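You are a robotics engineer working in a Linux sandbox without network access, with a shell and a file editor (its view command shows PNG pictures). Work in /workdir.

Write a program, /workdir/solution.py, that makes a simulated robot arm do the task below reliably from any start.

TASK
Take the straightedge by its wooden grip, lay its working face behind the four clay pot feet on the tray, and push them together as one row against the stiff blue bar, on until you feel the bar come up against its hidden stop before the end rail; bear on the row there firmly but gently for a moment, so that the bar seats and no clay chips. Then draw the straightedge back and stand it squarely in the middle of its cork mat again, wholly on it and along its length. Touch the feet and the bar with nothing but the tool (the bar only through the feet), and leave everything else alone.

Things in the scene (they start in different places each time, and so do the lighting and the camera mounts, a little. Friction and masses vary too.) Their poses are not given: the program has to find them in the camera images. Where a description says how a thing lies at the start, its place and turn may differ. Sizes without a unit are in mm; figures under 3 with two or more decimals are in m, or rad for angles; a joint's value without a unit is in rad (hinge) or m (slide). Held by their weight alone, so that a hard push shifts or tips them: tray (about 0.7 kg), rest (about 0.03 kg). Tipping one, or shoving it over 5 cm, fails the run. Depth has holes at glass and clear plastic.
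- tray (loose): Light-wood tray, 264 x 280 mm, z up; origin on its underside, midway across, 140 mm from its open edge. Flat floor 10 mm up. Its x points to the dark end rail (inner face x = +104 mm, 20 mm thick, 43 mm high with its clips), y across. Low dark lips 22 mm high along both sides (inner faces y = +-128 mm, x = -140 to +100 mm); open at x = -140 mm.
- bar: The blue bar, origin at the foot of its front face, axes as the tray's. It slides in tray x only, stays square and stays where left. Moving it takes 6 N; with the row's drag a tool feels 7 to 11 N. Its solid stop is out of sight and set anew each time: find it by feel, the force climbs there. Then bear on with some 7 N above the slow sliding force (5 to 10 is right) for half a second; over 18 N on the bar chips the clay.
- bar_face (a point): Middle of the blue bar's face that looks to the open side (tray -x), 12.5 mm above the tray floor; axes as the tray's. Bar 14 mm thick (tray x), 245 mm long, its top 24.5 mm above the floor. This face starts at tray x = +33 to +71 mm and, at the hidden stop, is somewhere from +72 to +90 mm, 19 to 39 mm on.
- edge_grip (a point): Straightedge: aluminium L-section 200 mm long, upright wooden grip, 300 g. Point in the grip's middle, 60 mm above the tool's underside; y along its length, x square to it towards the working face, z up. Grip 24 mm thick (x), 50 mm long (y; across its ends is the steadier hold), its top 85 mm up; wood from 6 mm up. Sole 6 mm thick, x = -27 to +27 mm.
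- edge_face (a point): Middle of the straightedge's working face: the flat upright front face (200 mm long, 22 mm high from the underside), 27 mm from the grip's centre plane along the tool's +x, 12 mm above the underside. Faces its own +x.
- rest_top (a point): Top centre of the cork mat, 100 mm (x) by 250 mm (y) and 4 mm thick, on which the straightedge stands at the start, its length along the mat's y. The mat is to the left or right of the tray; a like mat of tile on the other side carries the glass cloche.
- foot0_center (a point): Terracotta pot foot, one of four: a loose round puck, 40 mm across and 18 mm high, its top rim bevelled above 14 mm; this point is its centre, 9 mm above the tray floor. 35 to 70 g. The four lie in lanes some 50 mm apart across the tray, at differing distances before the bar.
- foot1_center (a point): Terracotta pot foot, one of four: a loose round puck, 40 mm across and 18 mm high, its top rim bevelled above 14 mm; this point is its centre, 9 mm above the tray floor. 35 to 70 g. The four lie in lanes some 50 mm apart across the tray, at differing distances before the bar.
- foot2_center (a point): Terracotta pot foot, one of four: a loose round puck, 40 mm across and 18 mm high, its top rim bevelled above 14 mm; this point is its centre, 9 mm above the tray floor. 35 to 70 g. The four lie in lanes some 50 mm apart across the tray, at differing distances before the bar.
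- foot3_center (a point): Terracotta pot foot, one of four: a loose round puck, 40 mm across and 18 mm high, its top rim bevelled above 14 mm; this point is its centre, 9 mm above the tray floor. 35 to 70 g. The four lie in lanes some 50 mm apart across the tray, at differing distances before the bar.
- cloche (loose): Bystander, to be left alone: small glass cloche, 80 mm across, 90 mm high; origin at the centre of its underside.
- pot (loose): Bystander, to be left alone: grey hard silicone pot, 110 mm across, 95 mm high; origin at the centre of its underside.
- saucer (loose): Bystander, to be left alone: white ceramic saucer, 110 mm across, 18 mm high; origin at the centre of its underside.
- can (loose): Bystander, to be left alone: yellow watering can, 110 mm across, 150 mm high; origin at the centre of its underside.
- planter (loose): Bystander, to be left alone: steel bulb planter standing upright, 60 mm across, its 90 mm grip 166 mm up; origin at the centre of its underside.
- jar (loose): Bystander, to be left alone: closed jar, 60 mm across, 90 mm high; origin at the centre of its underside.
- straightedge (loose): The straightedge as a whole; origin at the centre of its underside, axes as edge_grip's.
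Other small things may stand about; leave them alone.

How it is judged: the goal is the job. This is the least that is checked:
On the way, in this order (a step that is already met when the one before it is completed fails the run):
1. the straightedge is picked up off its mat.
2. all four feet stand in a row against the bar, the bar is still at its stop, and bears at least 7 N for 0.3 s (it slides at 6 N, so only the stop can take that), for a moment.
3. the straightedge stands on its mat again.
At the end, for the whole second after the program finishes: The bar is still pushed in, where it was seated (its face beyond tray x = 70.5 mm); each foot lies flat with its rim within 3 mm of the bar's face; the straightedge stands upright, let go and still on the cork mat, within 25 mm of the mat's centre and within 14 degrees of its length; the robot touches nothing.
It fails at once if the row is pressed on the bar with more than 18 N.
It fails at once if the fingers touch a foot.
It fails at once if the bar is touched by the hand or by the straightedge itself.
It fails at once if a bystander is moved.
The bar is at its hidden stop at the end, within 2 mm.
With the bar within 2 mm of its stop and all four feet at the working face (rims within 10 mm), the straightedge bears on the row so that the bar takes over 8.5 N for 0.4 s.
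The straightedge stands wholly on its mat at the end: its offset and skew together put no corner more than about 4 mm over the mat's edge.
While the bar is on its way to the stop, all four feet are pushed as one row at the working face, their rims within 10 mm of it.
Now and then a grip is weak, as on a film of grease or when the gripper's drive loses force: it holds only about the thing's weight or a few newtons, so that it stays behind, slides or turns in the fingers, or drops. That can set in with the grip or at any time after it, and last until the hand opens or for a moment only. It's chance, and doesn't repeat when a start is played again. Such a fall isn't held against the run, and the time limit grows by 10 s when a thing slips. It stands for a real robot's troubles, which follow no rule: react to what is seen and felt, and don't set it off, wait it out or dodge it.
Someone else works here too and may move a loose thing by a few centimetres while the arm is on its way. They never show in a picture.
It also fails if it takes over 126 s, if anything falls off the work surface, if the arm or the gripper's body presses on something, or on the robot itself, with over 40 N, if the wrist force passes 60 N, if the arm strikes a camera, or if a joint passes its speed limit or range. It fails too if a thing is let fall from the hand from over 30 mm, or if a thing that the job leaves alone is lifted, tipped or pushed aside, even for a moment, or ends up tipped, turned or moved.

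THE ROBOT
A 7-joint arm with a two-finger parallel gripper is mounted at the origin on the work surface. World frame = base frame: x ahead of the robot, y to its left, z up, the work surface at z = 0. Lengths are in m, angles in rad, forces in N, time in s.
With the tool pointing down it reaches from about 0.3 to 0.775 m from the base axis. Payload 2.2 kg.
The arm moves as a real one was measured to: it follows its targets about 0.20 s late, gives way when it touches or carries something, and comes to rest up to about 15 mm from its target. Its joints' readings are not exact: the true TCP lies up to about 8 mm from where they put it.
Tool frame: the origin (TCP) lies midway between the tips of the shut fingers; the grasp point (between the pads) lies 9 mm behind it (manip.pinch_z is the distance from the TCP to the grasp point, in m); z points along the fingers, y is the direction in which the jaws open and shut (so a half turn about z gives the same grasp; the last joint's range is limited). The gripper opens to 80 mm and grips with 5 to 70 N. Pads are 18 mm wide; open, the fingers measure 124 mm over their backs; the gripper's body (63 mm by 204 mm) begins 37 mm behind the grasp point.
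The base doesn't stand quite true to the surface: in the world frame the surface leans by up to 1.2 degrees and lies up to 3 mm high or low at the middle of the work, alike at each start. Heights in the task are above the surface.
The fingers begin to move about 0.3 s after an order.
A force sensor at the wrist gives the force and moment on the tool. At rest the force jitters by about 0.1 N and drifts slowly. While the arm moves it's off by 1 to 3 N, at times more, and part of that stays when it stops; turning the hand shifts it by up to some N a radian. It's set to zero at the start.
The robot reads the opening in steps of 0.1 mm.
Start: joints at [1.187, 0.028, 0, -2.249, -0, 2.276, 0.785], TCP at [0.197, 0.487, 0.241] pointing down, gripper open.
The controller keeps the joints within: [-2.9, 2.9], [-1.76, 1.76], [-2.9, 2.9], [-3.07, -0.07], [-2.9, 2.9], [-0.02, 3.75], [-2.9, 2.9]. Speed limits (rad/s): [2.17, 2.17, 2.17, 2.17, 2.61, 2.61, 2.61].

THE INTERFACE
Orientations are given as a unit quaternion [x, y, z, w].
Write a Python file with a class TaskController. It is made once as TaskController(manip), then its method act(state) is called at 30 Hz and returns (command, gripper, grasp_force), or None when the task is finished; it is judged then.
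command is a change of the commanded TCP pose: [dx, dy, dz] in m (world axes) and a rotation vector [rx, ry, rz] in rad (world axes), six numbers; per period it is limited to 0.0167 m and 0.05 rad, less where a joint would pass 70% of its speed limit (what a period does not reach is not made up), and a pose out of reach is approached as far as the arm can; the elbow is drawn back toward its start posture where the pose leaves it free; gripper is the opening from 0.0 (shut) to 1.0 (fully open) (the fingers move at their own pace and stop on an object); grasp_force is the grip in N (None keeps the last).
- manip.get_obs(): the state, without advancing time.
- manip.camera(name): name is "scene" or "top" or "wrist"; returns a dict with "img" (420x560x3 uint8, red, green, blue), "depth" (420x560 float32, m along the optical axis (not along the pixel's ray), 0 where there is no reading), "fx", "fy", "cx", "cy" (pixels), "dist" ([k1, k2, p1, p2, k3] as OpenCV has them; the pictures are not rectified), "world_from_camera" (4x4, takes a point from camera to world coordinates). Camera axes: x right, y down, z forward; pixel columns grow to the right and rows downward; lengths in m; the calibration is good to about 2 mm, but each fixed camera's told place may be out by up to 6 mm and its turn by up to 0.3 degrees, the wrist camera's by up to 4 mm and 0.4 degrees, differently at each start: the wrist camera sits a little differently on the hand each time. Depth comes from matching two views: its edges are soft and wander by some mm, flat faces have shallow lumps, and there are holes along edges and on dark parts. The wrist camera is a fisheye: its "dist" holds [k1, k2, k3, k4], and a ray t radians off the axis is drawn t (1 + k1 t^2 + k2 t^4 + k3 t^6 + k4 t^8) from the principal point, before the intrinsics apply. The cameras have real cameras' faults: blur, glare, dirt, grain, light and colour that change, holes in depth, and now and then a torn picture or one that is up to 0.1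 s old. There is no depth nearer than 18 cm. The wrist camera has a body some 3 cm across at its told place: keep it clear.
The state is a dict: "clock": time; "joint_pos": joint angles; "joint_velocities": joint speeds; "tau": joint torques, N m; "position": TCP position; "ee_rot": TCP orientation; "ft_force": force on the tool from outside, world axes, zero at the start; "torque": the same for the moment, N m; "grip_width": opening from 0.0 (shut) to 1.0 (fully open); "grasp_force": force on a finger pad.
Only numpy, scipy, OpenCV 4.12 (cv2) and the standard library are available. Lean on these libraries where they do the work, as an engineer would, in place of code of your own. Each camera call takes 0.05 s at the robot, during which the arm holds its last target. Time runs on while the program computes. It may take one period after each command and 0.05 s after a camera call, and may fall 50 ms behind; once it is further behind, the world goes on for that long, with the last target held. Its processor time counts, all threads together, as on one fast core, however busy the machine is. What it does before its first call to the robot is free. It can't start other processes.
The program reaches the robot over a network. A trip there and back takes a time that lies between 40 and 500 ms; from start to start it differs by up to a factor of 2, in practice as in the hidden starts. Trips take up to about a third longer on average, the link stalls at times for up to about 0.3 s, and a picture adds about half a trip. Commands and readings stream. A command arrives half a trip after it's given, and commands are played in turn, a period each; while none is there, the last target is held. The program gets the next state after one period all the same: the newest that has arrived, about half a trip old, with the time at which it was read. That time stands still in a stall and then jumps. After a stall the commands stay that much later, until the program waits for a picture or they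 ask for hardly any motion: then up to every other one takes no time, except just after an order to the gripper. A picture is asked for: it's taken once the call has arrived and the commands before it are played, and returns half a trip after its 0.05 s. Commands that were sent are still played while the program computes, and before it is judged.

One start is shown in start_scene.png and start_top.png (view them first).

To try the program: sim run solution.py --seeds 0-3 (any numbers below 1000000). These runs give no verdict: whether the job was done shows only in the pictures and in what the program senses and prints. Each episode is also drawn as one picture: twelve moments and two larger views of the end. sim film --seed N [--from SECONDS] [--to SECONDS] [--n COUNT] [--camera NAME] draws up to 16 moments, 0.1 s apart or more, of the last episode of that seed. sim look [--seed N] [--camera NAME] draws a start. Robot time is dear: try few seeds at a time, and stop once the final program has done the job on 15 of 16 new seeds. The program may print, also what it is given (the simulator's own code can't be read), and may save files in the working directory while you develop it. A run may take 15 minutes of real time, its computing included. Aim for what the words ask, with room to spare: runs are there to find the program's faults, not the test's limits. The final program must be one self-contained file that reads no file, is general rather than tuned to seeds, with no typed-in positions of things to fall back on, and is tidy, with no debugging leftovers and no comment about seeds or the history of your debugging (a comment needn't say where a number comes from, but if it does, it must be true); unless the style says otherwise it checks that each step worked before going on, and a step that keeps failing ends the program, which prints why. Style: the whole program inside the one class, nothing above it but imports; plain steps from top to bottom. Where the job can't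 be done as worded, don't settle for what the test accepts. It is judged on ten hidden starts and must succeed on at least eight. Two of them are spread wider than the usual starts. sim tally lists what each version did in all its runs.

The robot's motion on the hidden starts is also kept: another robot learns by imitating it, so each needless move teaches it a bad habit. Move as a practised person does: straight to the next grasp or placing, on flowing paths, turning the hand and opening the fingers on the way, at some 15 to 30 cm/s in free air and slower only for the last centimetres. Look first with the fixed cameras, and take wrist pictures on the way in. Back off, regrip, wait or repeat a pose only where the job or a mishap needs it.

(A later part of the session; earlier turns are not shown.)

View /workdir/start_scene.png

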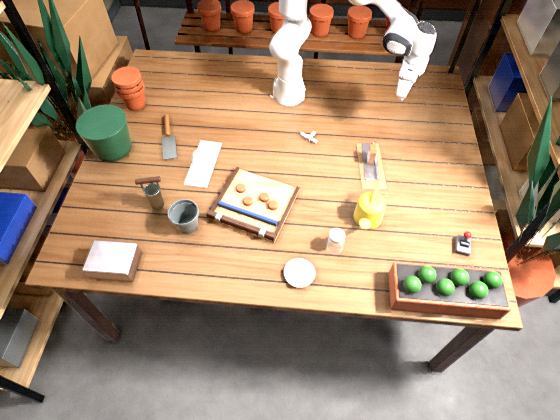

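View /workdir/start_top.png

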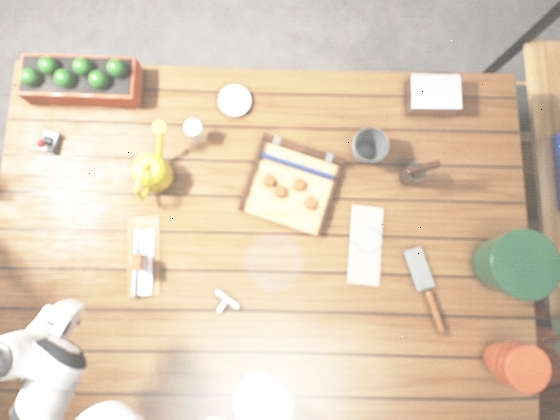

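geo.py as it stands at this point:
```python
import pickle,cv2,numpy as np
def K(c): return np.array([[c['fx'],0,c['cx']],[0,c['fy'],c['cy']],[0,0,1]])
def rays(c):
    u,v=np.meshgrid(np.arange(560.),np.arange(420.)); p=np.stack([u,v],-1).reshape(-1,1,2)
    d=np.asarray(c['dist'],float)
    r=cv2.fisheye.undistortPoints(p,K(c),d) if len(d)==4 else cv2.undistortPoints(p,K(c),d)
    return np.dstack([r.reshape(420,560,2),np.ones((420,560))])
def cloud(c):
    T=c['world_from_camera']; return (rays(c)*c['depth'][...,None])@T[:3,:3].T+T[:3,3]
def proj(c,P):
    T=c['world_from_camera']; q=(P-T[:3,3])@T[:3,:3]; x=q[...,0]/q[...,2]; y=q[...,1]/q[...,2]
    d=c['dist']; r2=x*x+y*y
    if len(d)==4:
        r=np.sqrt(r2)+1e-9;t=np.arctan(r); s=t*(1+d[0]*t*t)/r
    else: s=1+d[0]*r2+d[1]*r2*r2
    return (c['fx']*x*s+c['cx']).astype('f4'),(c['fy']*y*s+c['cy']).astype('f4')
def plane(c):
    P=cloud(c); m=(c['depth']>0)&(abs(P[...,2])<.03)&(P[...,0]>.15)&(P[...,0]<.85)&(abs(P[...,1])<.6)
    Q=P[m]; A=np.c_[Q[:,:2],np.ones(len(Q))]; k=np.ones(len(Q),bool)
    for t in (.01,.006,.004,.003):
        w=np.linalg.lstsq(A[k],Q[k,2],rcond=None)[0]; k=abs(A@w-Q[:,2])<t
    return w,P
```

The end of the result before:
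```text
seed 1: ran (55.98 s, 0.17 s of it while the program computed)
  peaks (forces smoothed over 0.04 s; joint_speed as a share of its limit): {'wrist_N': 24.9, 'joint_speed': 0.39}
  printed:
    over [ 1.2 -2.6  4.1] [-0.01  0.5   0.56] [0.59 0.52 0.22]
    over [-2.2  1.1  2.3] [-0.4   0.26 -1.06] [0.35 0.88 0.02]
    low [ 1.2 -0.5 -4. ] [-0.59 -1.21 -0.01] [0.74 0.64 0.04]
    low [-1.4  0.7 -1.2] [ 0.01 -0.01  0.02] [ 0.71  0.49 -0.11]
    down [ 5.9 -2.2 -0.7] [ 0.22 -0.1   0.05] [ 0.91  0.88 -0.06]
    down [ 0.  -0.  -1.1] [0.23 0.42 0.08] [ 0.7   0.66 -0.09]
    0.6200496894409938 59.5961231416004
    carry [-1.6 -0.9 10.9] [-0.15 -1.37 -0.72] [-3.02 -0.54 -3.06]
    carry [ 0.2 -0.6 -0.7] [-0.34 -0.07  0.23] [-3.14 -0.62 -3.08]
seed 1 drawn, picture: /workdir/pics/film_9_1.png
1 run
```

```bash
cd /workdir; cp data/ex.pkl data/ex1.pkl; cat > v3.py <<'E'
from geo import *
import sys
d=pickle.load(open(sys.argv[1],'rb')); T=[]
for i,c in enumerate(d['pics']):
    if c['name']!='wrist': continue
    P=cloud(c); h=P[...,2]; k=cv2.applyColorMap(np.clip((h+.01)/.06*255,0,255).astype('u1'),cv2.COLORMAP_JET);k[c['depth']==0]=0
    im=c['img'][...,::-1].copy(); cv2.putText(im,f"{i} {c.get('tag')}",(5,20),0,.7,(0,0,255),2); T.append(im)
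    if (c['depth']>0).mean()>.3: T.append(k)
while len(T)%4: T.append(T[0]*0)
R=[np.hstack(T[i:i+4]) for i in range(0,len(T),4)]
cv2.imwrite('v.png',np.vstack(R[:3])); 
if len(R)>3: cv2.imwrite('v1.png',np.vstack(R[3:]))
E
python3 v3.py data/ex1.pkl; python3 -c "import matplotlib; print(matplotlib.__version__)"
```

View /workdir/v.png

View /workdir/v1.png

View /workdir/pics/film_9_1.png

```text
Traceback (most recent call last):
  File "<string>", line 1, in <module>
    import matplotlib; print(matplotlib.__version__)
    ^^^^^^^^^^^^^^^^^
ModuleNotFoundError: No module named 'matplotlib'
```

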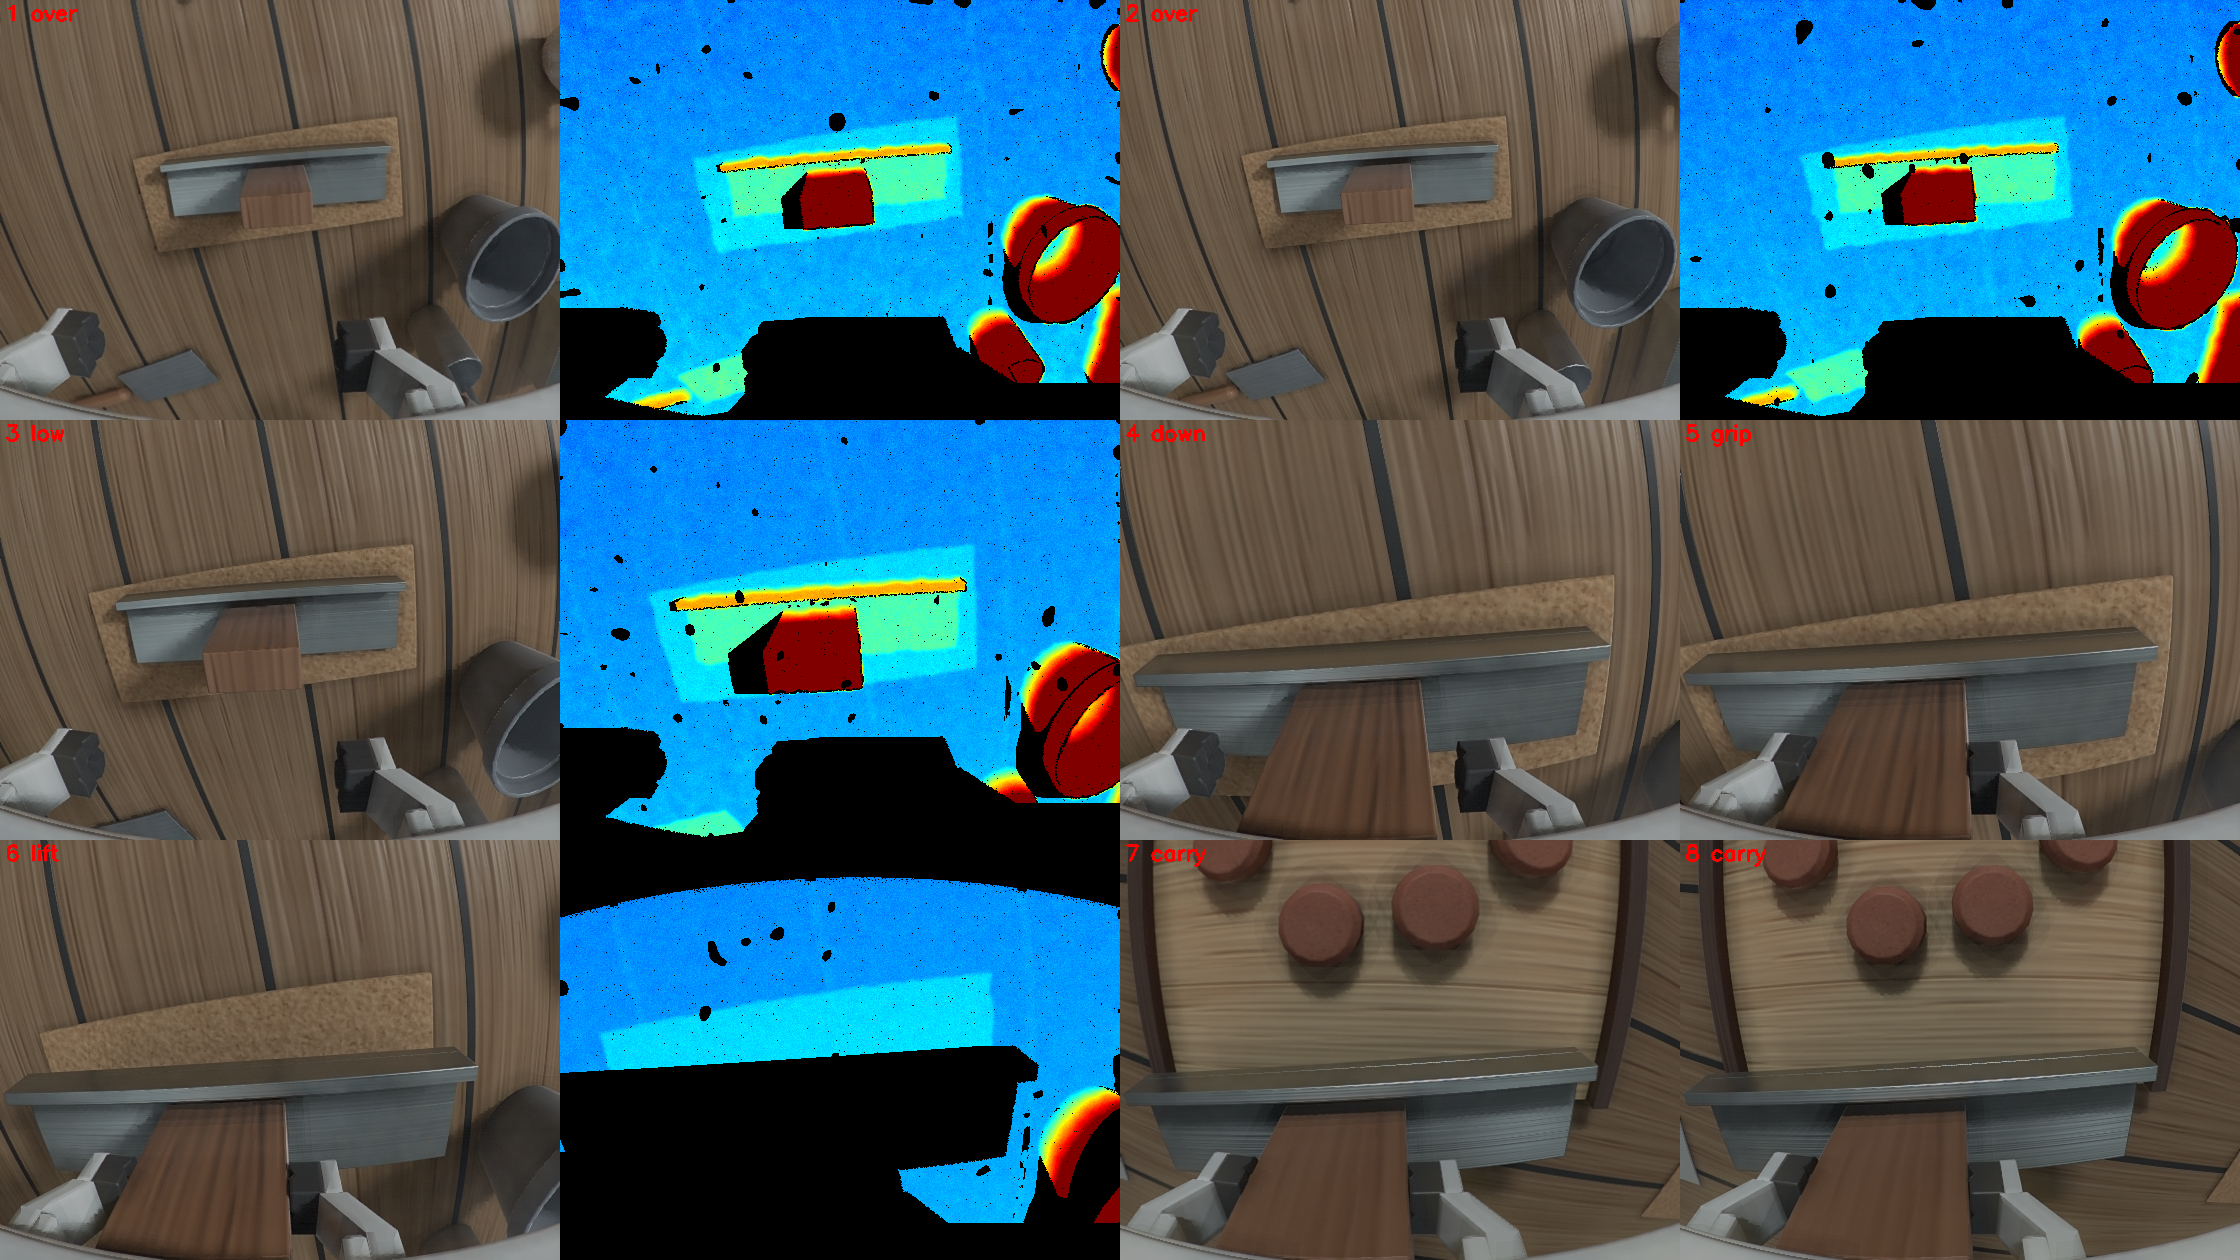

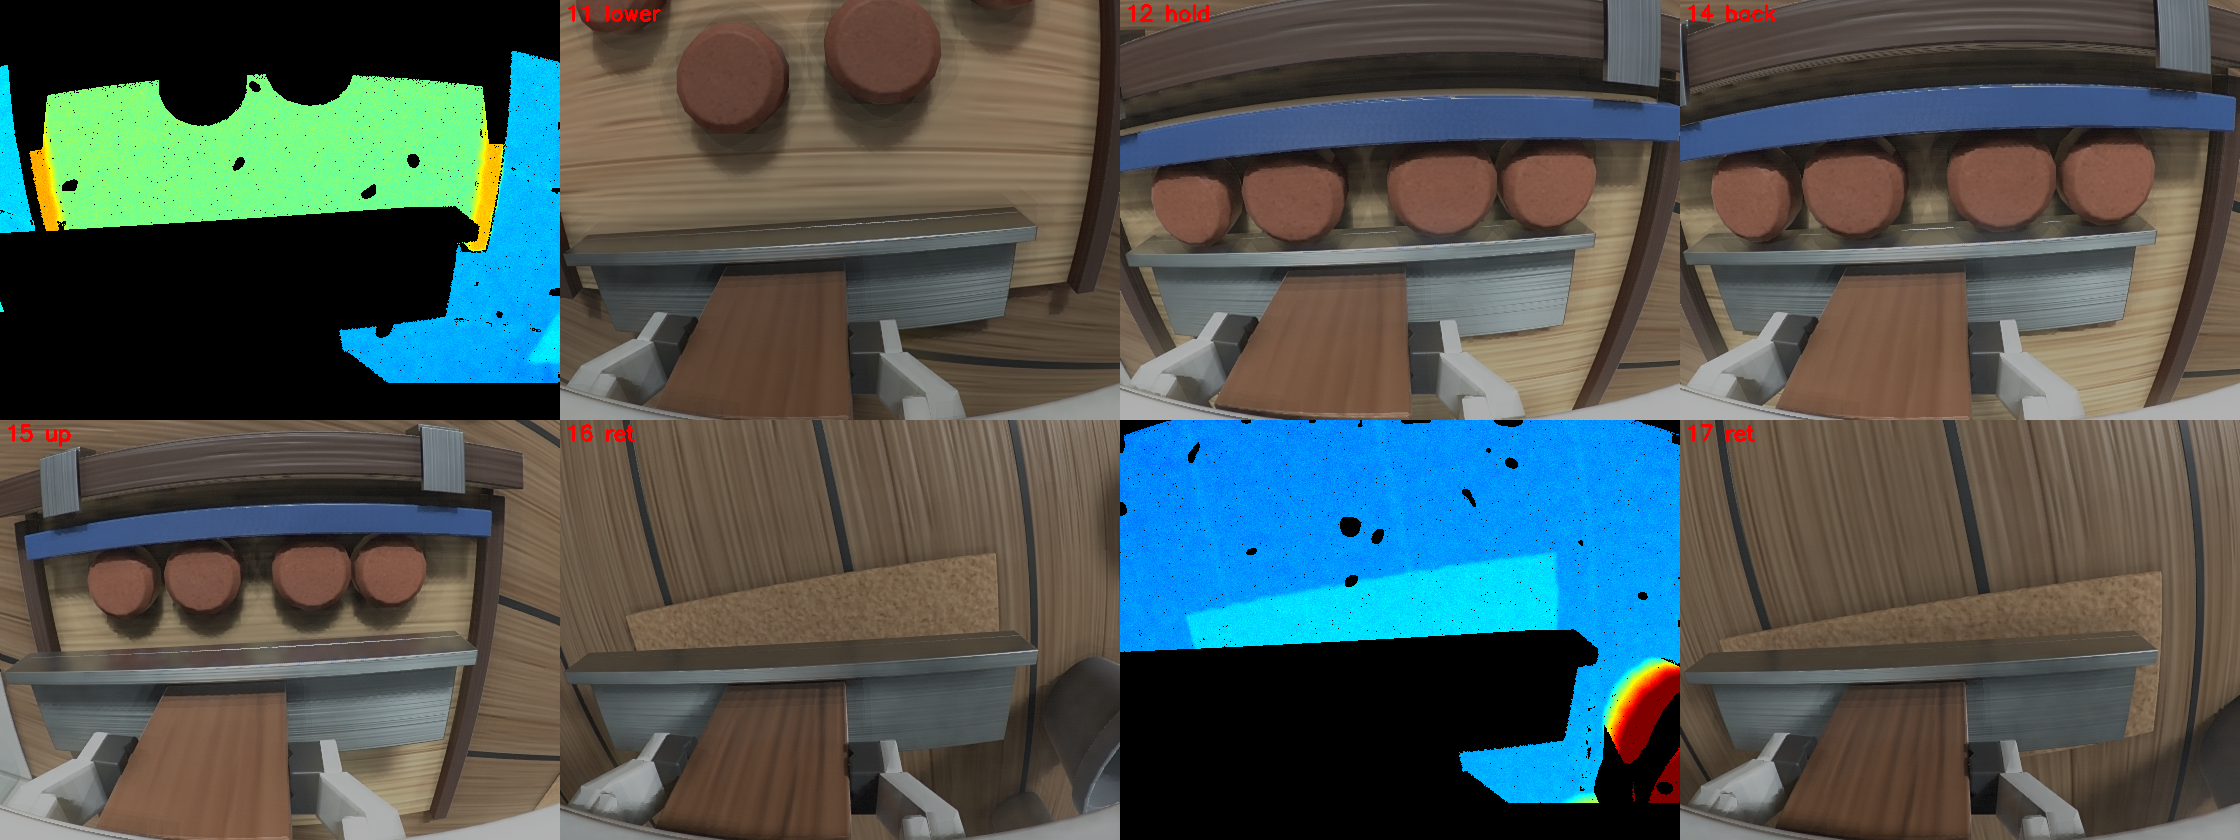

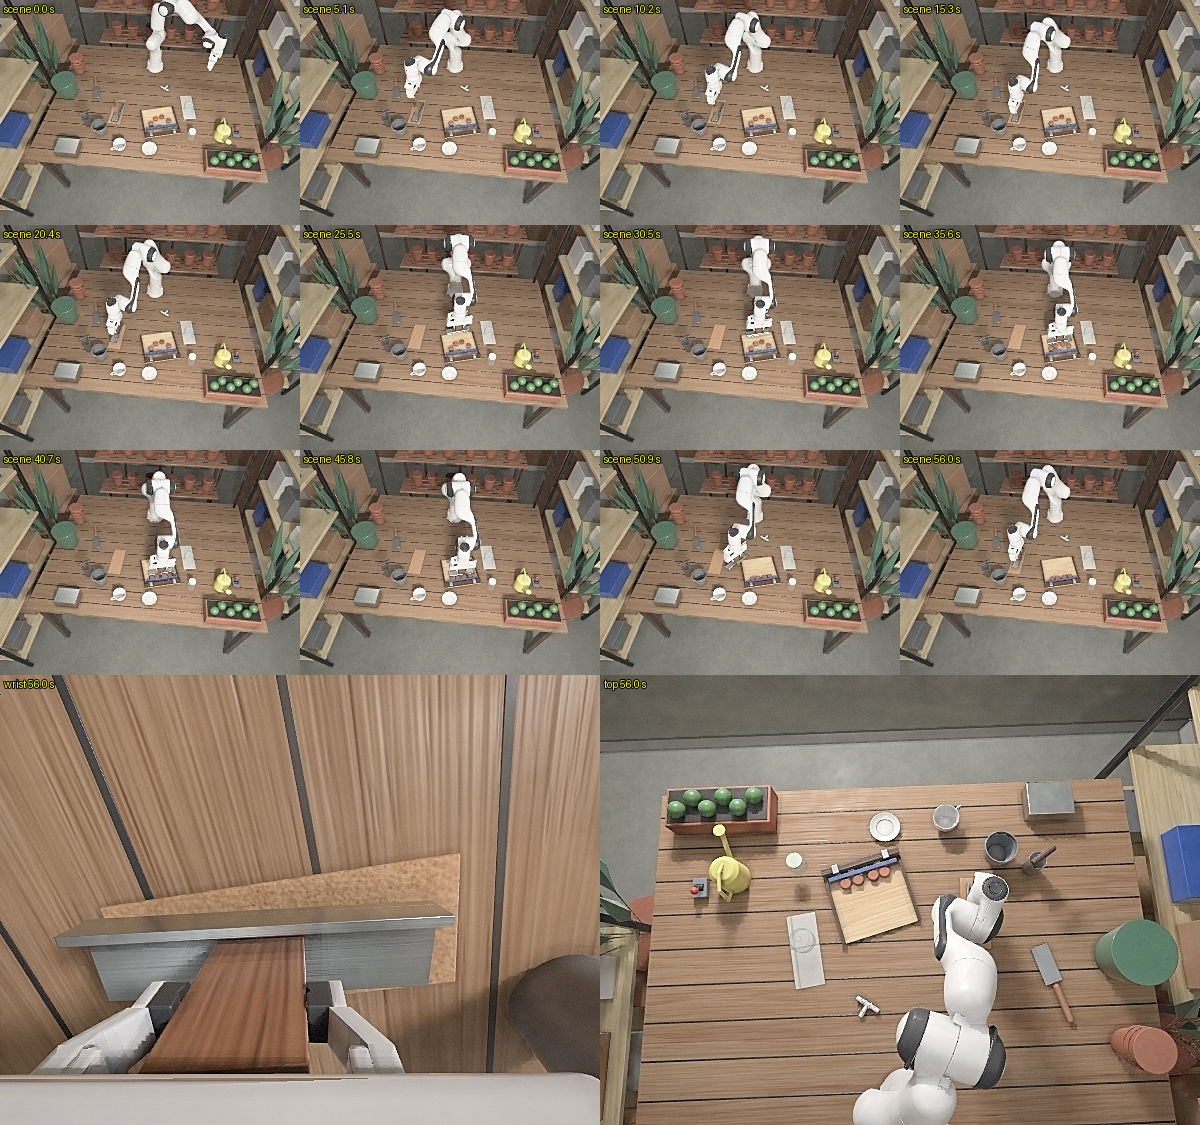

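```bash
cd /workdir; cat > lg.py <<'E'
import pickle,numpy as np,sys
from scipy.spatial.transform import Rotation as Ro
np.set_printoptions(suppress=True,linewidth=200,formatter={'float':lambda x:'%6.1f'%x})
d=pickle.load(open(sys.argv[1],'rb')); n=int(sys.argv[2]); tags=sys.argv[3:]
for i,s in enumerate(d['log']):
    if i%n or (tags and s['tag'] not in tags): continue
    C=Ro.from_quat(s['cq']); x=C.as_matrix()[:,0]; Y=Ro.from_euler('z',np.arctan2(x[1],x[0])).inv()
    if 'Y' in d: Y=d['Y']
    print('%6.2f %-6s'%(s['clock'],s['tag'][:6]),'p',Y.apply(s['position'])*1e3,'e',Y.apply(s['cp']-s['position'])*1e3,'r',np.degrees(Y.apply((C*Ro.from_quat(s['ee_rot']).inv()).as_rotvec())),'F',Y.apply(s['ft_force']),'M',Y.apply(s['torque'])*100,'%.1f %.0f'%(s['grip_width']*80,s['grasp_force']))
E
python3 lg.py data/ex1.pkl 6 grip lift carry lower push hold back up
```

```text
 16.57 grip   p [-161.2 -609.4   54.7] e [  -2.7   -4.1   -0.4] r [   0.2    0.4   -0.3] F [   0.7   -0.1   -0.1] M [  -0.1    5.0    0.5] 80.0 0
 16.76 grip   p [-161.2 -609.4   54.7] e [  -2.7   -4.1   -0.4] r [   0.2    0.4   -0.3] F [   0.7   -0.2   -0.1] M [   0.4    4.9    0.4] 80.0 0
 16.90 grip   p [-161.2 -609.4   54.7] e [  -2.7   -4.1   -0.4] r [   0.2    0.4   -0.3] F [   0.7   -0.2   -0.1] M [   0.2    4.5   -0.4] 79.6 0
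 17.17 grip   p [-161.2 -609.8   54.7] e [  -2.8   -3.8   -0.4] r [   0.3    0.4   -0.3] F [   0.8   -1.1   -0.5] M [ -17.6    6.9    0.9] 56.2 0
 17.36 grip   p [-161.1 -610.1   54.7] e [  -2.8   -3.5   -0.4] r [   0.3    0.4   -0.4] F [   1.1   -0.1    0.7] M [  16.1   -2.4   -5.3] 49.6 60
 17.52 grip   p [-161.1 -610.1   54.7] e [  -2.8   -3.5   -0.4] r [   0.3    0.4   -0.4] F [   1.1   -0.1    0.6] M [  15.6   -2.0   -4.7] 49.6 60
 17.76 grip   p [-161.1 -610.1   54.7] e [  -2.8   -3.5   -0.4] r [   0.3    0.4   -0.4] F [   1.2   -0.0    0.7] M [  16.2   -0.9   -3.5] 49.6 60
 17.95 grip   p [-161.1 -610.1   54.7] e [  -2.8   -3.5   -0.4] r [   0.3    0.4   -0.4] F [   1.2    0.0    0.8] M [  17.1   -2.0   -3.5] 49.6 60
 18.55 lift   p [-161.1 -610.1   54.7] e [  -2.8   -3.5    6.9] r [   0.3    0.4   -0.4] F [   1.2    0.1    0.9] M [  18.3   -1.5   -4.2] 49.6 60
 18.74 lift   p [-161.1 -610.1   54.7] e [  -2.8   -3.5   24.2] r [   0.3    0.4   -0.4] F [   1.2    0.1    0.9] M [  17.4   -2.0   -4.2] 49.6 60
 18.96 lift   p [-161.1 -610.2   54.8] e [  -2.8   -3.3   44.8] r [   0.3    0.4   -0.4] F [   0.9   -0.1   -3.0] M [   3.5    3.3    0.0] 49.6 60
 19.13 lift   p [-161.6 -611.7   57.9] e [  -2.3   -1.8   59.1] r [   0.3    0.4   -0.4] F [  -0.2   -0.3   -4.1] M [   1.8    4.1   -0.9] 49.6 60
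 19.36 lift   p [-162.3 -614.8   77.0] e [  -1.6    1.2   47.3] r [   0.3    0.5   -0.4] F [   0.6   -1.0   -3.8] M [  -0.6    4.6   -1.2] 49.6 60
 19.56 lift   p [-162.6 -616.2   99.1] e [  -1.3    2.7   25.2] r [   0.4    0.5   -0.4] F [   0.6   -1.0   -3.2] M [   0.4    4.2    0.0] 49.6 60
 19.73 lift   p [-162.7 -616.6  111.4] e [  -1.3    3.0   12.9] r [   0.5    0.5   -0.4] F [   0.3   -0.3   -2.5] M [   0.9    5.2   -0.4] 49.6 60
 19.96 lift   p [-162.7 -616.3  113.8] e [  -1.2    2.7   10.6] r [   0.4    0.5   -0.4] F [   0.6   -0.6   -3.0] M [   1.0    5.2   -0.9] 49.6 60
 20.11 lift   p [-162.7 -616.1  113.7] e [  -1.2    2.6   10.6] r [   0.3    0.5   -0.4] F [   0.6   -0.6   -3.2] M [   0.7    6.0   -0.2] 49.6 60
 20.35 lift   p [-162.7 -616.1  113.7] e [  -1.2    2.6   10.6] r [   0.3    0.5   -0.4] F [   0.5   -0.6   -3.3] M [   0.3    5.0   -0.5] 49.6 60
 20.97 carry  p [-150.0 -619.3  113.7] e [   4.5    4.4   10.5] r [   0.3    0.5   -1.6] F [   0.6   -0.6   -3.2] M [   0.9    5.3   -0.4] 49.6 60
 21.17 carry  p [-114.5 -626.9  113.7] e [  19.9   10.8   10.3] r [   0.3    0.5   -4.8] F [   0.5   -0.4   -3.3] M [   0.9    6.6   -0.6] 49.6 60
 21.39 carry  p [ -56.2 -633.7  112.8] e [  38.1   23.0   10.9] r [   0.2    0.7   -8.5] F [  -0.0   -0.2   -2.9] M [  -2.5    9.2   -0.5] 49.6 60
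 21.59 carry  p [  24.4 -629.2  110.4] e [  51.2   37.5   12.8] r [  -0.4    0.8  -11.8] F [  -0.7   -0.2   -3.2] M [  -7.3   13.1   -0.7] 49.6 60
 21.77 carry  p [ 119.3 -608.6  110.3] e [  57.7   54.4   12.5] r [  -1.1    0.6  -15.5] F [   0.3   -1.3   -2.8] M [  -8.8    7.0   -0.8] 49.6 60
 21.98 carry  p [ 221.0 -565.6  110.5] e [  54.8   68.8   11.8] r [  -1.3    0.4  -17.5] F [  -1.8   -0.7   -2.5] M [ -12.0    6.5   -0.2] 49.6 60
 22.19 carry  p [ 318.3 -499.3  109.8] e [  44.8   76.8   11.9] r [  -1.4    0.1  -18.4] F [   0.0    0.3   -3.7] M [  -9.5    0.9   -0.1] 49.6 60
 22.39 carry  p [ 398.8 -418.2  109.5] e [  33.8   80.2   11.8] r [  -1.4   -0.3  -18.5] F [  -0.6    0.3   -3.3] M [  -7.4   -2.4    0.1] 49.6 60
 22.60 carry  p [ 459.4 -328.6  109.4] e [  22.2   76.3   11.4] r [  -1.3   -0.7  -17.3] F [  -0.2    0.6   -2.0] M [  -6.4   -3.1    0.1] 49.6 60
 22.79 carry  p [ 498.4 -245.1  109.4] e [  13.4   69.5   11.1] r [  -1.1   -0.9  -15.8] F [  -2.3    0.6   -3.1] M [  -3.6   -4.3   -0.3] 49.6 60
 22.98 carry  p [ 520.2 -175.6  109.3] e [   7.2   58.6   10.8] r [  -0.9   -1.1  -13.5] F [  -1.3   -0.0   -1.4] M [  -2.2   -5.5   -1.1] 49.6 60
 23.19 carry  p [ 530.7 -121.8  109.3] e [   2.7   37.4   10.7] r [  -0.7   -1.2   -9.2] F [  -1.4   -0.3   -3.1] M [   0.0   -6.0   -0.6] 49.6 60
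 23.84 carry  p [ 535.8  -79.6  109.1] e [  -1.7   -0.4   10.9] r [  -0.5   -1.3   -0.9] F [  -3.1    0.0   -2.9] M [  -2.6   -6.8   -1.5] 49.6 60
 24.04 carry  p [ 535.8  -79.6  109.1] e [  -1.8   -0.4   10.9] r [  -0.5   -1.3   -0.8] F [  -3.0    0.3   -3.0] M [  -3.2   -6.3   -1.1] 49.6 60
 24.23 carry  p [ 535.8  -79.6  109.1] e [  -1.8   -0.4   10.9] r [  -0.5   -1.3   -0.7] F [  -3.1    0.3   -2.9] M [  -3.0   -6.3   -1.6] 49.6 60
 24.44 carry  p [ 535.8  -79.6  109.1] e [  -1.8   -0.4   10.9] r [  -0.5   -1.3   -0.7] F [  -3.1    0.2   -3.0] M [  -2.2   -6.8   -1.7] 49.6 60
 24.59 carry  p [ 536.1  -77.9  109.1] e [  -2.2   -0.5   13.8] r [  -0.7   -1.6   -0.9] F [  -3.1    0.1   -3.1] M [  -3.4   -6.5   -1.4] 49.6 60
 24.83 carry  p [ 536.8  -72.9  109.1] e [  -3.5   -0.8   21.9] r [  -1.0   -2.6   -1.4] F [  -3.1    0.3   -3.0] M [  -2.4   -6.0   -1.9] 49.6 60
 25.02 carry  p [ 537.1  -73.0  109.8] e [  -3.8   -0.8   21.2] r [  -1.0   -2.4   -1.3] F [  -2.7    0.0   -3.3] M [  -2.2   -5.1   -1.4] 49.6 60
 25.24 carry  p [ 537.2  -73.0  116.6] e [  -3.9   -0.8   14.3] r [  -0.9   -1.5   -0.7] F [  -3.5    0.1   -2.2] M [  -1.6   -3.4   -0.4] 49.6 60
 25.44 carry  p [ 535.9  -72.8  120.9] e [  -2.6   -1.0   10.1] r [  -0.8   -1.2   -0.5] F [  -3.6    0.2   -2.7] M [  -1.9   -0.7   -0.8] 49.6 60
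 25.64 carry  p [ 535.0  -72.7  120.7] e [  -1.7   -1.1   10.2] r [  -0.9   -1.3   -0.5] F [  -3.2    0.2   -3.1] M [  -1.7   -1.5   -0.4] 49.6 60
 25.83 carry  p [ 534.5  -74.3  120.5] e [  -1.4   -1.6    9.9] r [  -1.1   -1.3   -0.3] F [  -3.1    0.4   -2.9] M [  -1.6   -1.0   -1.6] 49.6 60
 26.02 carry  p [ 534.5  -74.9  120.5] e [  -1.4   -1.8    9.7] r [  -1.2   -1.2   -0.2] F [  -3.1    0.5   -3.1] M [  -1.1   -1.2   -0.6] 49.6 60
 26.23 carry  p [ 534.4  -75.1  120.4] e [  -1.4   -1.6    9.8] r [  -1.0   -1.2   -0.4] F [  -3.0    0.5   -3.1] M [  -0.6   -1.1   -0.7] 49.6 60
 26.38 carry  p [ 534.3  -75.2  120.3] e [  -1.3   -1.4    9.9] r [  -0.9   -1.2   -0.4] F [  -3.2    0.5   -3.1] M [  -0.7   -0.7   -0.8] 49.6 60
 27.93 lower  p [ 534.3  -75.3  120.3] e [  -1.2   -1.4    7.9] r [  -0.9   -1.2   -0.4] F [  -3.1    0.4   -3.0] M [  -0.9   -2.1   -0.6] 49.6 60
 28.12 lower  p [ 534.3  -75.3  120.3] e [  -1.2   -1.4    3.9] r [  -0.9   -1.2   -0.4] F [  -3.1    0.4   -3.2] M [  -0.3   -1.6   -1.7] 49.6 60
 28.31 lower  p [ 534.0  -75.3  119.9] e [  -0.9   -1.4    0.3] r [  -0.9   -1.2   -0.4] F [  -3.1    0.3   -3.1] M [  -0.7   -2.0   -1.6] 49.6 60
 28.54 lower  p [ 532.4  -75.1  118.1] e [   0.6   -1.6   -1.9] r [  -0.9   -1.1   -0.4] F [  -3.1   -0.4   -2.7] M [  -0.9   -1.0   -1.3] 49.6 60
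 28.71 lower  p [ 531.3  -75.0  116.8] e [   1.7   -1.7   -4.6] r [  -0.9   -1.1   -0.4] F [  -3.5    0.2   -3.0] M [  -0.7    0.2   -1.3] 49.6 60
 28.95 lower  p [ 530.6  -74.9  113.6] e [   2.4   -1.8   -5.4] r [  -0.8   -1.0   -0.4] F [  -3.3    0.7   -2.9] M [   0.3   -0.0   -1.1] 49.6 60
 29.14 lower  p [ 530.4  -74.9  109.6] e [   2.6   -1.7   -5.4] r [  -0.8   -1.1   -0.4] F [  -2.9    0.5   -3.0] M [   0.6   -0.8   -0.1] 49.6 60
 29.34 lower  p [ 530.3  -75.0  105.4] e [   2.7   -1.7   -5.2] r [  -0.8   -1.1   -0.4] F [  -3.7    0.3   -2.8] M [   0.2   -0.9   -1.5] 49.6 60
 29.53 lower  p [ 530.2  -75.0  101.6] e [   2.8   -1.7   -5.4] r [  -0.8   -1.1   -0.4] F [  -3.1    0.3   -2.9] M [  -0.1   -1.6   -0.7] 49.6 60
 29.73 lower  p [ 530.1  -75.0   97.8] e [   2.9   -1.6   -5.6] r [  -0.8   -1.1   -0.4] F [  -3.2    0.7   -2.7] M [  -0.4   -1.0   -1.7] 49.6 60
 29.93 lower  p [ 530.0  -75.1   93.7] e [   3.1   -1.6   -5.5] r [  -0.8   -1.1   -0.4] F [  -3.2    0.2   -3.0] M [   0.6   -0.8   -1.2] 49.6 60
 30.13 lower  p [ 529.8  -75.1   89.7] e [   3.3   -1.6   -5.5] r [  -0.7   -1.1   -0.4] F [  -3.3    0.6   -2.9] M [   0.3   -1.8   -1.7] 49.6 60
 30.32 lower  p [ 529.5  -75.1   85.9] e [   3.5   -1.6   -5.7] r [  -0.7   -1.1   -0.4] F [  -3.1    0.5   -2.9] M [   0.2   -1.1   -0.5] 49.6 60
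 30.53 lower  p [ 529.3  -75.1   82.0] e [   3.7   -1.5   -5.8] r [  -0.7   -1.1   -0.4] F [  -3.1    0.4   -3.0] M [   0.3   -1.4   -0.1] 49.6 60
 30.73 lower  p [ 529.0  -75.1   78.1] e [   4.0   -1.5   -5.9] r [  -0.7   -1.0   -0.4] F [  -3.5    0.9   -2.8] M [  -0.2   -0.8   -0.7] 49.6 60
 30.92 lower  p [ 528.7  -75.1   74.4] e [   4.3   -1.5   -6.2] r [  -0.7   -1.0   -0.4] F [  -2.8   -0.1   -3.0] M [   0.3   -1.0   -1.1] 49.6 60
 31.14 lower  p [ 528.3  -75.1   70.0] e [   4.8   -1.5   -5.8] r [  -0.7   -1.0   -0.4] F [  -3.5    0.3   -3.1] M [  -0.2   -1.0   -0.3] 49.6 60
 31.32 lower  p [ 527.9  -75.1   66.3] e [   5.1   -1.5   -6.1] r [  -0.7   -1.0   -0.4] F [  -3.7    0.5   -2.8] M [   0.4   -0.6   -1.1] 49.6 60
 31.54 lower  p [ 528.1  -75.2   63.7] e [   5.0   -1.4   -6.1] r [  -0.6   -0.9   -0.4] F [  -4.0    0.5    0.1] M [  35.6   12.6    3.7] 49.6 60
 31.73 lower  p [ 528.4  -75.3   63.6] e [   4.6   -1.4   -6.0] r [  -0.6   -0.8   -0.4] F [  -5.0    0.4    2.5] M [  48.7   23.4    7.8] 49.6 60
 31.93 lower  p [ 528.9  -75.4   63.5] e [   4.1   -1.3   -6.0] r [  -0.6   -0.7   -0.4] F [  -4.9    0.7    3.4] M [  64.1   27.6    9.7] 49.6 60
 32.14 lower  p [ 529.0  -75.4   63.5] e [   4.0   -1.3   -6.0] r [  -0.6   -0.7   -0.4] F [  -4.9    0.8    3.4] M [  65.1   28.8   10.6] 49.6 60
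 32.34 lower  p [ 529.0  -75.4   63.5] e [   4.0   -1.3   -6.0] r [  -0.6   -0.7   -0.4] F [  -4.9    0.8    3.5] M [  64.7   28.5   10.7] 49.6 60
 32.98 push   p [ 529.0  -75.4   63.5] e [   6.0   -1.3   -6.0] r [  -0.6   -0.7   -0.4] F [  -4.9    0.7    3.6] M [  64.9   29.1   10.6] 49.6 60
 33.20 push   p [ 529.0  -75.4   63.5] e [  12.0   -1.2   -6.0] r [  -0.6   -0.7   -0.4] F [  -5.0    0.7    3.6] M [  64.4   28.4   10.7] 49.6 60
 33.39 push   p [ 529.2  -75.4   63.5] e [  17.9   -1.2   -6.0] r [  -0.6   -0.6   -0.4] F [  -5.2    0.6    2.7] M [  56.8   30.2    9.9] 49.6 60
 33.58 push   p [ 532.6  -75.5   63.5] e [  20.4   -1.0   -6.0] r [  -0.6   -0.4   -0.4] F [  -5.5    1.1    3.1] M [  56.9   31.8   10.8] 49.6 60
 33.73 push   p [ 537.2  -75.6   63.5] e [  21.9   -0.8   -5.9] r [  -0.5   -0.2   -0.5] F [  -5.3    0.7    3.1] M [  62.2   36.5   12.1] 49.6 60
 33.97 push   p [ 544.6  -75.6   63.4] e [  20.4   -0.7   -5.9] r [  -0.5    0.3   -0.6] F [  -4.9    0.0    3.4] M [  67.1   48.6   12.4] 49.6 60
 34.17 push   p [ 550.7  -75.6   63.4] e [  20.3   -0.7   -5.9] r [  -0.5    0.5   -0.6] F [  -5.2    0.4    3.2] M [  68.3   53.3   13.7] 49.6 60
 34.39 push   p [ 557.4  -75.7   63.3] e [  19.7   -0.6   -5.8] r [  -0.5    0.5   -0.7] F [  -5.6    0.5    3.4] M [  65.7   52.1   11.2] 49.6 60
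 34.59 push   p [ 563.4  -75.9   63.3] e [  19.6   -0.4   -5.7] r [  -0.6    0.5   -0.6] F [  -5.2    0.4    3.6] M [  57.7   51.0    8.1] 49.6 60
 34.78 push   p [ 569.3  -76.1   63.3] e [  19.8   -0.1   -5.7] r [  -0.6    0.5   -0.5] F [  -5.4    0.2    3.2] M [  47.1   52.9    5.7] 49.6 60
 34.99 push   p [ 574.9  -76.5   63.2] e [  20.2    0.4   -5.7] r [  -0.6    0.5   -0.4] F [  -5.6   -0.2    4.4] M [  37.6   63.0    1.0] 49.6 60
 35.19 push   p [ 580.3  -76.9   63.2] e [  20.7    0.8   -5.7] r [  -0.6    0.4   -0.4] F [  -5.5    0.2    3.3] M [  29.3   60.6    0.1] 49.6 60
 35.39 push   p [ 586.1  -77.0   63.2] e [  20.9    0.9   -5.7] r [  -0.6    0.4   -0.3] F [  -4.9    0.8    3.1] M [  24.9   61.3   -0.1] 49.6 60
 35.59 push   p [ 592.0  -77.0   63.2] e [  21.0    1.0   -5.6] r [  -0.6    0.4   -0.3] F [  -5.6    0.5    3.5] M [  22.8   61.9   -0.5] 49.6 60
 35.80 push   p [ 598.2  -77.0   63.2] e [  20.9    1.0   -5.6] r [  -0.6    0.4   -0.3] F [  -5.2    0.6    3.7] M [  20.2   61.9   -0.8] 49.6 60
 35.99 push   p [ 603.8  -76.9   63.1] e [  21.2    1.1   -5.6] r [  -0.6    0.4   -0.3] F [  -6.0    0.3    4.3] M [  17.7   63.1   -0.5] 49.6 60
 36.19 push   p [ 609.7  -76.9   63.1] e [  21.3    1.1   -5.6] r [  -0.6    0.4   -0.3] F [  -6.1    0.5    3.5] M [  14.9   63.2   -1.1] 49.6 60
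 36.38 push   p [ 615.3  -76.9   63.1] e [  19.4    1.1   -5.6] r [  -0.7    0.3   -0.3] F [  -5.4   -0.4    4.0] M [  12.3   69.6   -1.6] 49.6 60
 36.59 push   p [ 621.1  -76.9   63.1] e [  15.9    1.1   -5.5] r [  -0.7    0.3   -0.3] F [  -6.6    0.2    3.3] M [   9.8   70.5   -1.9] 49.6 60
 36.77 push   p [ 625.6  -76.9   63.1] e [  13.8    1.2   -5.5] r [  -0.7    0.3   -0.3] F [  -5.4    0.3    3.7] M [   8.8   72.5   -2.1] 49.6 60
 36.99 push   p [ 628.6  -77.0   63.0] e [  13.2    1.2   -5.5] r [  -0.7    0.3   -0.3] F [  -6.1    0.2    4.2] M [   7.7   72.4   -2.5] 49.6 60
 37.17 push   p [ 630.7  -77.0   63.0] e [  13.5    1.2   -5.5] r [  -0.7    0.3   -0.3] F [  -5.8    0.6    3.9] M [   7.1   72.9   -1.8] 49.6 60
 37.38 push   p [ 633.3  -77.0   63.0] e [  13.3    1.3   -5.5] r [  -0.7    0.3   -0.3] F [  -5.5    0.9    3.8] M [   5.4   73.2   -1.5] 49.6 60
 37.59 push   p [ 635.5  -77.0   63.0] e [  13.5    1.3   -5.5] r [  -0.7    0.2   -0.3] F [  -6.9    0.7    4.5] M [   4.5   99.4   -8.9] 49.6 59
 37.78 push   p [ 635.8  -77.0   63.0] e [  15.6    1.3   -5.5] r [  -0.7   -0.0   -0.1] F [  -8.1    0.6    4.6] M [   4.9  115.5  -15.6] 49.6 59
 37.98 push   p [ 636.3  -77.0   63.1] e [  17.5    1.3   -5.5] r [  -0.7   -0.2    0.1] F [  -9.2    1.0    5.0] M [  -8.1  137.3  -26.4] 49.6 59
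 38.19 push   p [ 637.1  -76.9   63.2] e [  19.2    1.3   -5.6] r [  -0.8   -0.5    0.4] F [ -10.0    0.9    5.0] M [ -20.3  162.2  -37.7] 49.5 59
 38.39 push   p [ 637.7  -76.9   63.3] e [  20.9    1.3   -5.7] r [  -0.8   -0.7    0.6] F [ -11.0    0.5    5.9] M [ -27.6  186.2  -48.8] 49.5 59
 38.59 push   p [ 638.4  -76.9   63.4] e [  22.6    1.3   -5.8] r [  -0.8   -1.0    0.8] F [ -11.8    0.8    5.9] M [ -35.1  207.1  -55.9] 49.5 59
 38.79 push   p [ 639.5  -77.1   63.5] e [  23.9    1.5   -5.9] r [  -0.8   -1.1    1.0] F [ -12.5    0.7    6.8] M [ -41.2  218.5  -59.4] 49.5 59
 38.92 push   p [ 640.5  -77.2   63.5] e [  25.3    1.6   -5.9] r [  -0.8   -1.2    1.0] F [ -12.9    0.9    6.3] M [ -42.2  222.8  -61.0] 49.5 59
 39.18 push   p [ 643.2  -77.4   63.5] e [  25.0    1.8   -6.0] r [  -0.8   -1.3    1.1] F [ -12.6    1.1    6.9] M [ -44.5  224.3  -61.8] 49.5 59
 39.39 push   p [ 644.8  -77.4   63.5] e [  25.8    1.9   -5.9] r [  -0.8   -1.2    1.1] F [ -13.0    1.1    6.5] M [ -42.2  220.4  -59.3] 49.5 59
 39.60 push   p [ 646.2  -77.5   63.5] e [  26.8    2.0   -6.0] r [  -0.8   -1.3    1.1] F [ -12.8    0.7    6.4] M [ -44.3  223.7  -60.8] 49.5 59
 39.77 push   p [ 647.9  -77.5   63.5] e [  27.5    2.0   -6.0] r [  -0.8   -1.3    1.1] F [ -12.7    0.9    6.6] M [ -45.6  225.9  -61.9] 49.5 59
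 39.99 push   p [ 650.4  -77.5   63.5] e [  27.4    2.0   -6.0] r [  -0.8   -1.3    1.1] F [ -13.4    0.4    6.3] M [ -47.2  228.0  -63.0] 49.5 59
 40.17 push   p [ 652.6  -77.5   63.5] e [  27.7    2.1   -6.0] r [  -0.8   -1.3    1.1] F [ -13.2    1.1    6.4] M [ -47.3  229.0  -63.5] 49.5 59
 40.39 push   p [ 655.1  -77.5   63.5] e [  27.5    2.1   -6.0] r [  -0.8   -1.4    1.1] F [ -13.3    0.9    6.7] M [ -49.4  230.1  -64.2] 49.5 59
 40.58 push   p [ 657.4  -77.5   63.5] e [  27.6    2.1   -6.0] r [  -0.8   -1.4    1.1] F [ -13.0    0.5    6.1] M [ -49.1  230.4  -65.0] 49.5 59
 40.78 push   p [ 659.8  -77.5   63.5] e [  27.7    2.2   -6.0] r [  -0.8   -1.4    1.1] F [ -13.0    1.2    6.6] M [ -49.0  231.5  -65.0] 49.5 59
 40.98 push   p [ 662.1  -77.5   63.5] e [  27.7    2.2   -6.0] r [  -0.8   -1.4    1.1] F [ -13.0    0.7    6.9] M [ -50.5  232.6  -65.1] 49.5 59
 41.17 push   p [ 664.3  -77.5   63.5] e [  27.9    2.2   -6.0] r [  -0.8   -1.4    1.1] F [ -12.8    0.4    6.4] M [ -51.2  233.8  -66.5] 49.5 59
 41.39 push   p [ 667.0  -77.5   63.5] e [  27.6    2.2   -6.0] r [  -0.8   -1.5    1.2] F [ -13.4    0.8    6.9] M [ -52.0  234.1  -66.8] 49.5 59
 41.58 push   p [ 668.9  -77.5   63.6] e [  28.1    2.2   -6.1] r [  -0.8   -1.6    1.2] F [ -14.6    0.8    7.2] M [ -53.9  259.9  -75.7] 49.5 59
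 41.79 push   p [ 669.6  -77.4   63.7] e [  29.8    2.2   -6.2] r [  -0.8   -1.9    1.5] F [ -15.7    1.0    7.9] M [ -60.7  284.5  -85.3] 49.5 59
 41.99 push   p [ 670.3  -77.4   63.9] e [  31.5    2.1   -6.4] r [  -0.8   -2.1    1.7] F [ -16.4    1.3    7.9] M [ -63.6  310.2  -92.3] 49.5 59
 42.13 push   p [ 670.8  -77.4   64.0] e [  33.4    2.1   -6.5] r [  -0.8   -2.3    1.8] F [ -17.4    1.2    8.5] M [ -67.4  329.4  -98.0] 49.5 59
 42.39 push   p [ 671.5  -77.3   64.2] e [  35.1    2.1   -6.7] r [  -0.8   -2.7    2.0] F [ -18.8    1.2    9.0] M [ -70.4  366.6 -101.7] 49.5 59
 42.60 push   p [ 672.0  -77.4   64.4] e [  37.0    2.2   -6.9] r [  -0.8   -3.0    2.0] F [ -19.8    1.5    9.3] M [ -73.2  395.3 -103.5] 49.5 59
 42.77 push   p [ 672.4  -77.4   64.6] e [  39.0    2.2   -7.0] r [  -0.8   -3.3    2.1] F [ -20.9    1.2    9.4] M [ -73.3  420.6 -103.3] 49.5 59
 42.99 push   p [ 672.9  -77.4   64.8] e [  40.9    2.3   -7.3] r [  -0.8   -3.7    2.1] F [ -22.3    1.1    9.9] M [ -76.5  452.5 -103.2] 49.5 59
 43.17 hold   p [ 673.3  -77.5   65.0] e [  40.5    2.3   -7.5] r [  -0.8   -4.0    2.1] F [ -23.2    1.8   10.7] M [ -78.7  480.5 -103.1] 49.5 59
 43.38 hold   p [ 673.8  -77.5   65.2] e [  40.0    2.4   -7.7] r [  -0.8   -4.3    2.1] F [ -24.4    1.4   11.4] M [ -80.3  509.9 -102.5] 49.5 59
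 43.59 hold   p [ 674.9  -77.4   65.3] e [  38.9    2.3   -7.7] r [  -0.7   -4.6    1.8] F [ -24.7    0.8   11.5] M [ -52.4  528.3  -44.3] 49.5 59
 43.79 hold   p [ 675.0  -77.4   65.3] e [  38.8    2.3   -7.7] r [  -0.7   -4.8    1.8] F [ -24.5    0.8   11.2] M [ -53.8  530.6  -47.1] 49.5 59
 43.99 hold   p [ 675.0  -77.4   65.3] e [  38.8    2.3   -7.7] r [  -0.7   -4.8    1.8] F [ -24.6    0.8   11.4] M [ -54.4  529.8  -46.7] 49.5 59
 44.95 back   p [ 675.0  -77.4   65.3] e [  33.6    2.2   -7.7] r [  -0.7   -4.8    1.8] F [ -24.6    0.7   11.2] M [ -54.4  530.9  -46.3] 49.5 59
 45.17 back   p [ 675.0  -77.4   65.3] e [  21.2    2.1   -7.8] r [  -0.7   -4.8    1.8] F [ -24.7    0.7   11.4] M [ -54.3  530.2  -46.8] 49.5 59
 45.37 back   p [ 674.9  -77.4   65.2] e [   6.5    2.0   -7.6] r [  -0.7   -4.8    1.8] F [ -24.3    0.8   12.9] M [ -52.7  525.3  -48.7] 49.5 59
 45.58 back   p [ 673.8  -77.3   64.7] e [  -4.8    1.8   -7.1] r [  -0.7   -4.7    1.8] F [ -18.5   -0.1   12.7] M [ -53.3  385.2  -47.9] 49.5 59
 45.77 back   p [ 672.1  -77.1   64.0] e [  -8.2    1.5   -6.5] r [  -0.5   -3.2    1.8] F [ -12.2   -0.9   10.1] M [  13.7  209.1  -34.4] 49.5 59
 45.98 back   p [ 670.4  -76.9   63.5] e [  -6.5    1.3   -5.9] r [  -0.4   -1.7    1.7] F [  -7.4   -0.9    8.1] M [  68.5   86.4  -27.8] 49.5 60
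 46.12 back   p [ 669.4  -76.8   63.3] e [  -5.6    1.2   -5.8] r [  -0.3   -0.8    1.7] F [  -5.0   -0.1    6.8] M [  78.4   31.7  -27.8] 49.5 60
 46.38 back   p [ 668.9  -76.7   63.3] e [  -5.1    1.1   -5.7] r [  -0.3   -0.3    1.7] F [  -5.0    0.0    6.6] M [  88.2   18.6  -29.8] 49.5 60
 46.57 back   p [ 668.9  -76.7   63.3] e [  -5.1    1.1   -5.7] r [  -0.3   -0.3    1.7] F [  -4.9   -0.2    6.7] M [  87.9   19.3  -29.4] 49.5 60
 46.77 back   p [ 668.9  -76.7   63.3] e [  -5.1    1.1   -5.7] r [  -0.3   -0.3    1.7] F [  -4.9   -0.1    6.7] M [  88.5   18.7  -29.3] 49.5 60
 47.41 up     p [ 668.9  -76.7   63.3] e [  -5.1    1.1    1.6] r [  -0.3   -0.3    1.7] F [  -4.9   -0.2    6.8] M [  88.8   18.6  -29.2] 49.5 60
 47.62 up     p [ 668.9  -76.7   63.3] e [  -5.1    1.1   18.9] r [  -0.3   -0.2    1.7] F [  -4.6    0.1    5.8] M [  85.9   15.7  -31.3] 49.5 60
 47.81 up     p [ 668.8  -76.6   63.8] e [  -5.0    1.0   39.1] r [  -0.3   -0.2    1.6] F [  -3.7    0.5   -0.0] M [  28.9    1.6  -15.7] 49.5 60
 48.01 up     p [ 668.6  -76.5   66.7] e [  -4.8    1.0   53.6] r [  -0.3   -0.1    1.2] F [  -3.9    0.3   -2.5] M [   5.4   27.1   -8.4] 49.5 60
 48.18 up     p [ 668.7  -76.6   79.6] e [  -4.9    1.0   47.9] r [  -0.3   -0.1    1.2] F [  -3.1    0.2   -4.2] M [   2.4   19.2   -4.2] 49.5 60
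 48.40 up     p [ 671.4  -76.8  104.4] e [  -7.6    1.3   23.1] r [  -0.2    0.4    1.1] F [  -3.2    1.4   -2.5] M [   2.3    2.1   -1.1] 49.5 60
 48.61 up     p [ 670.8  -76.8  117.0] e [  -7.0    1.2   10.6] r [  -0.2    0.5    1.1] F [  -3.9    0.1   -2.1] M [   2.1    4.5   -1.2] 49.5 60
```

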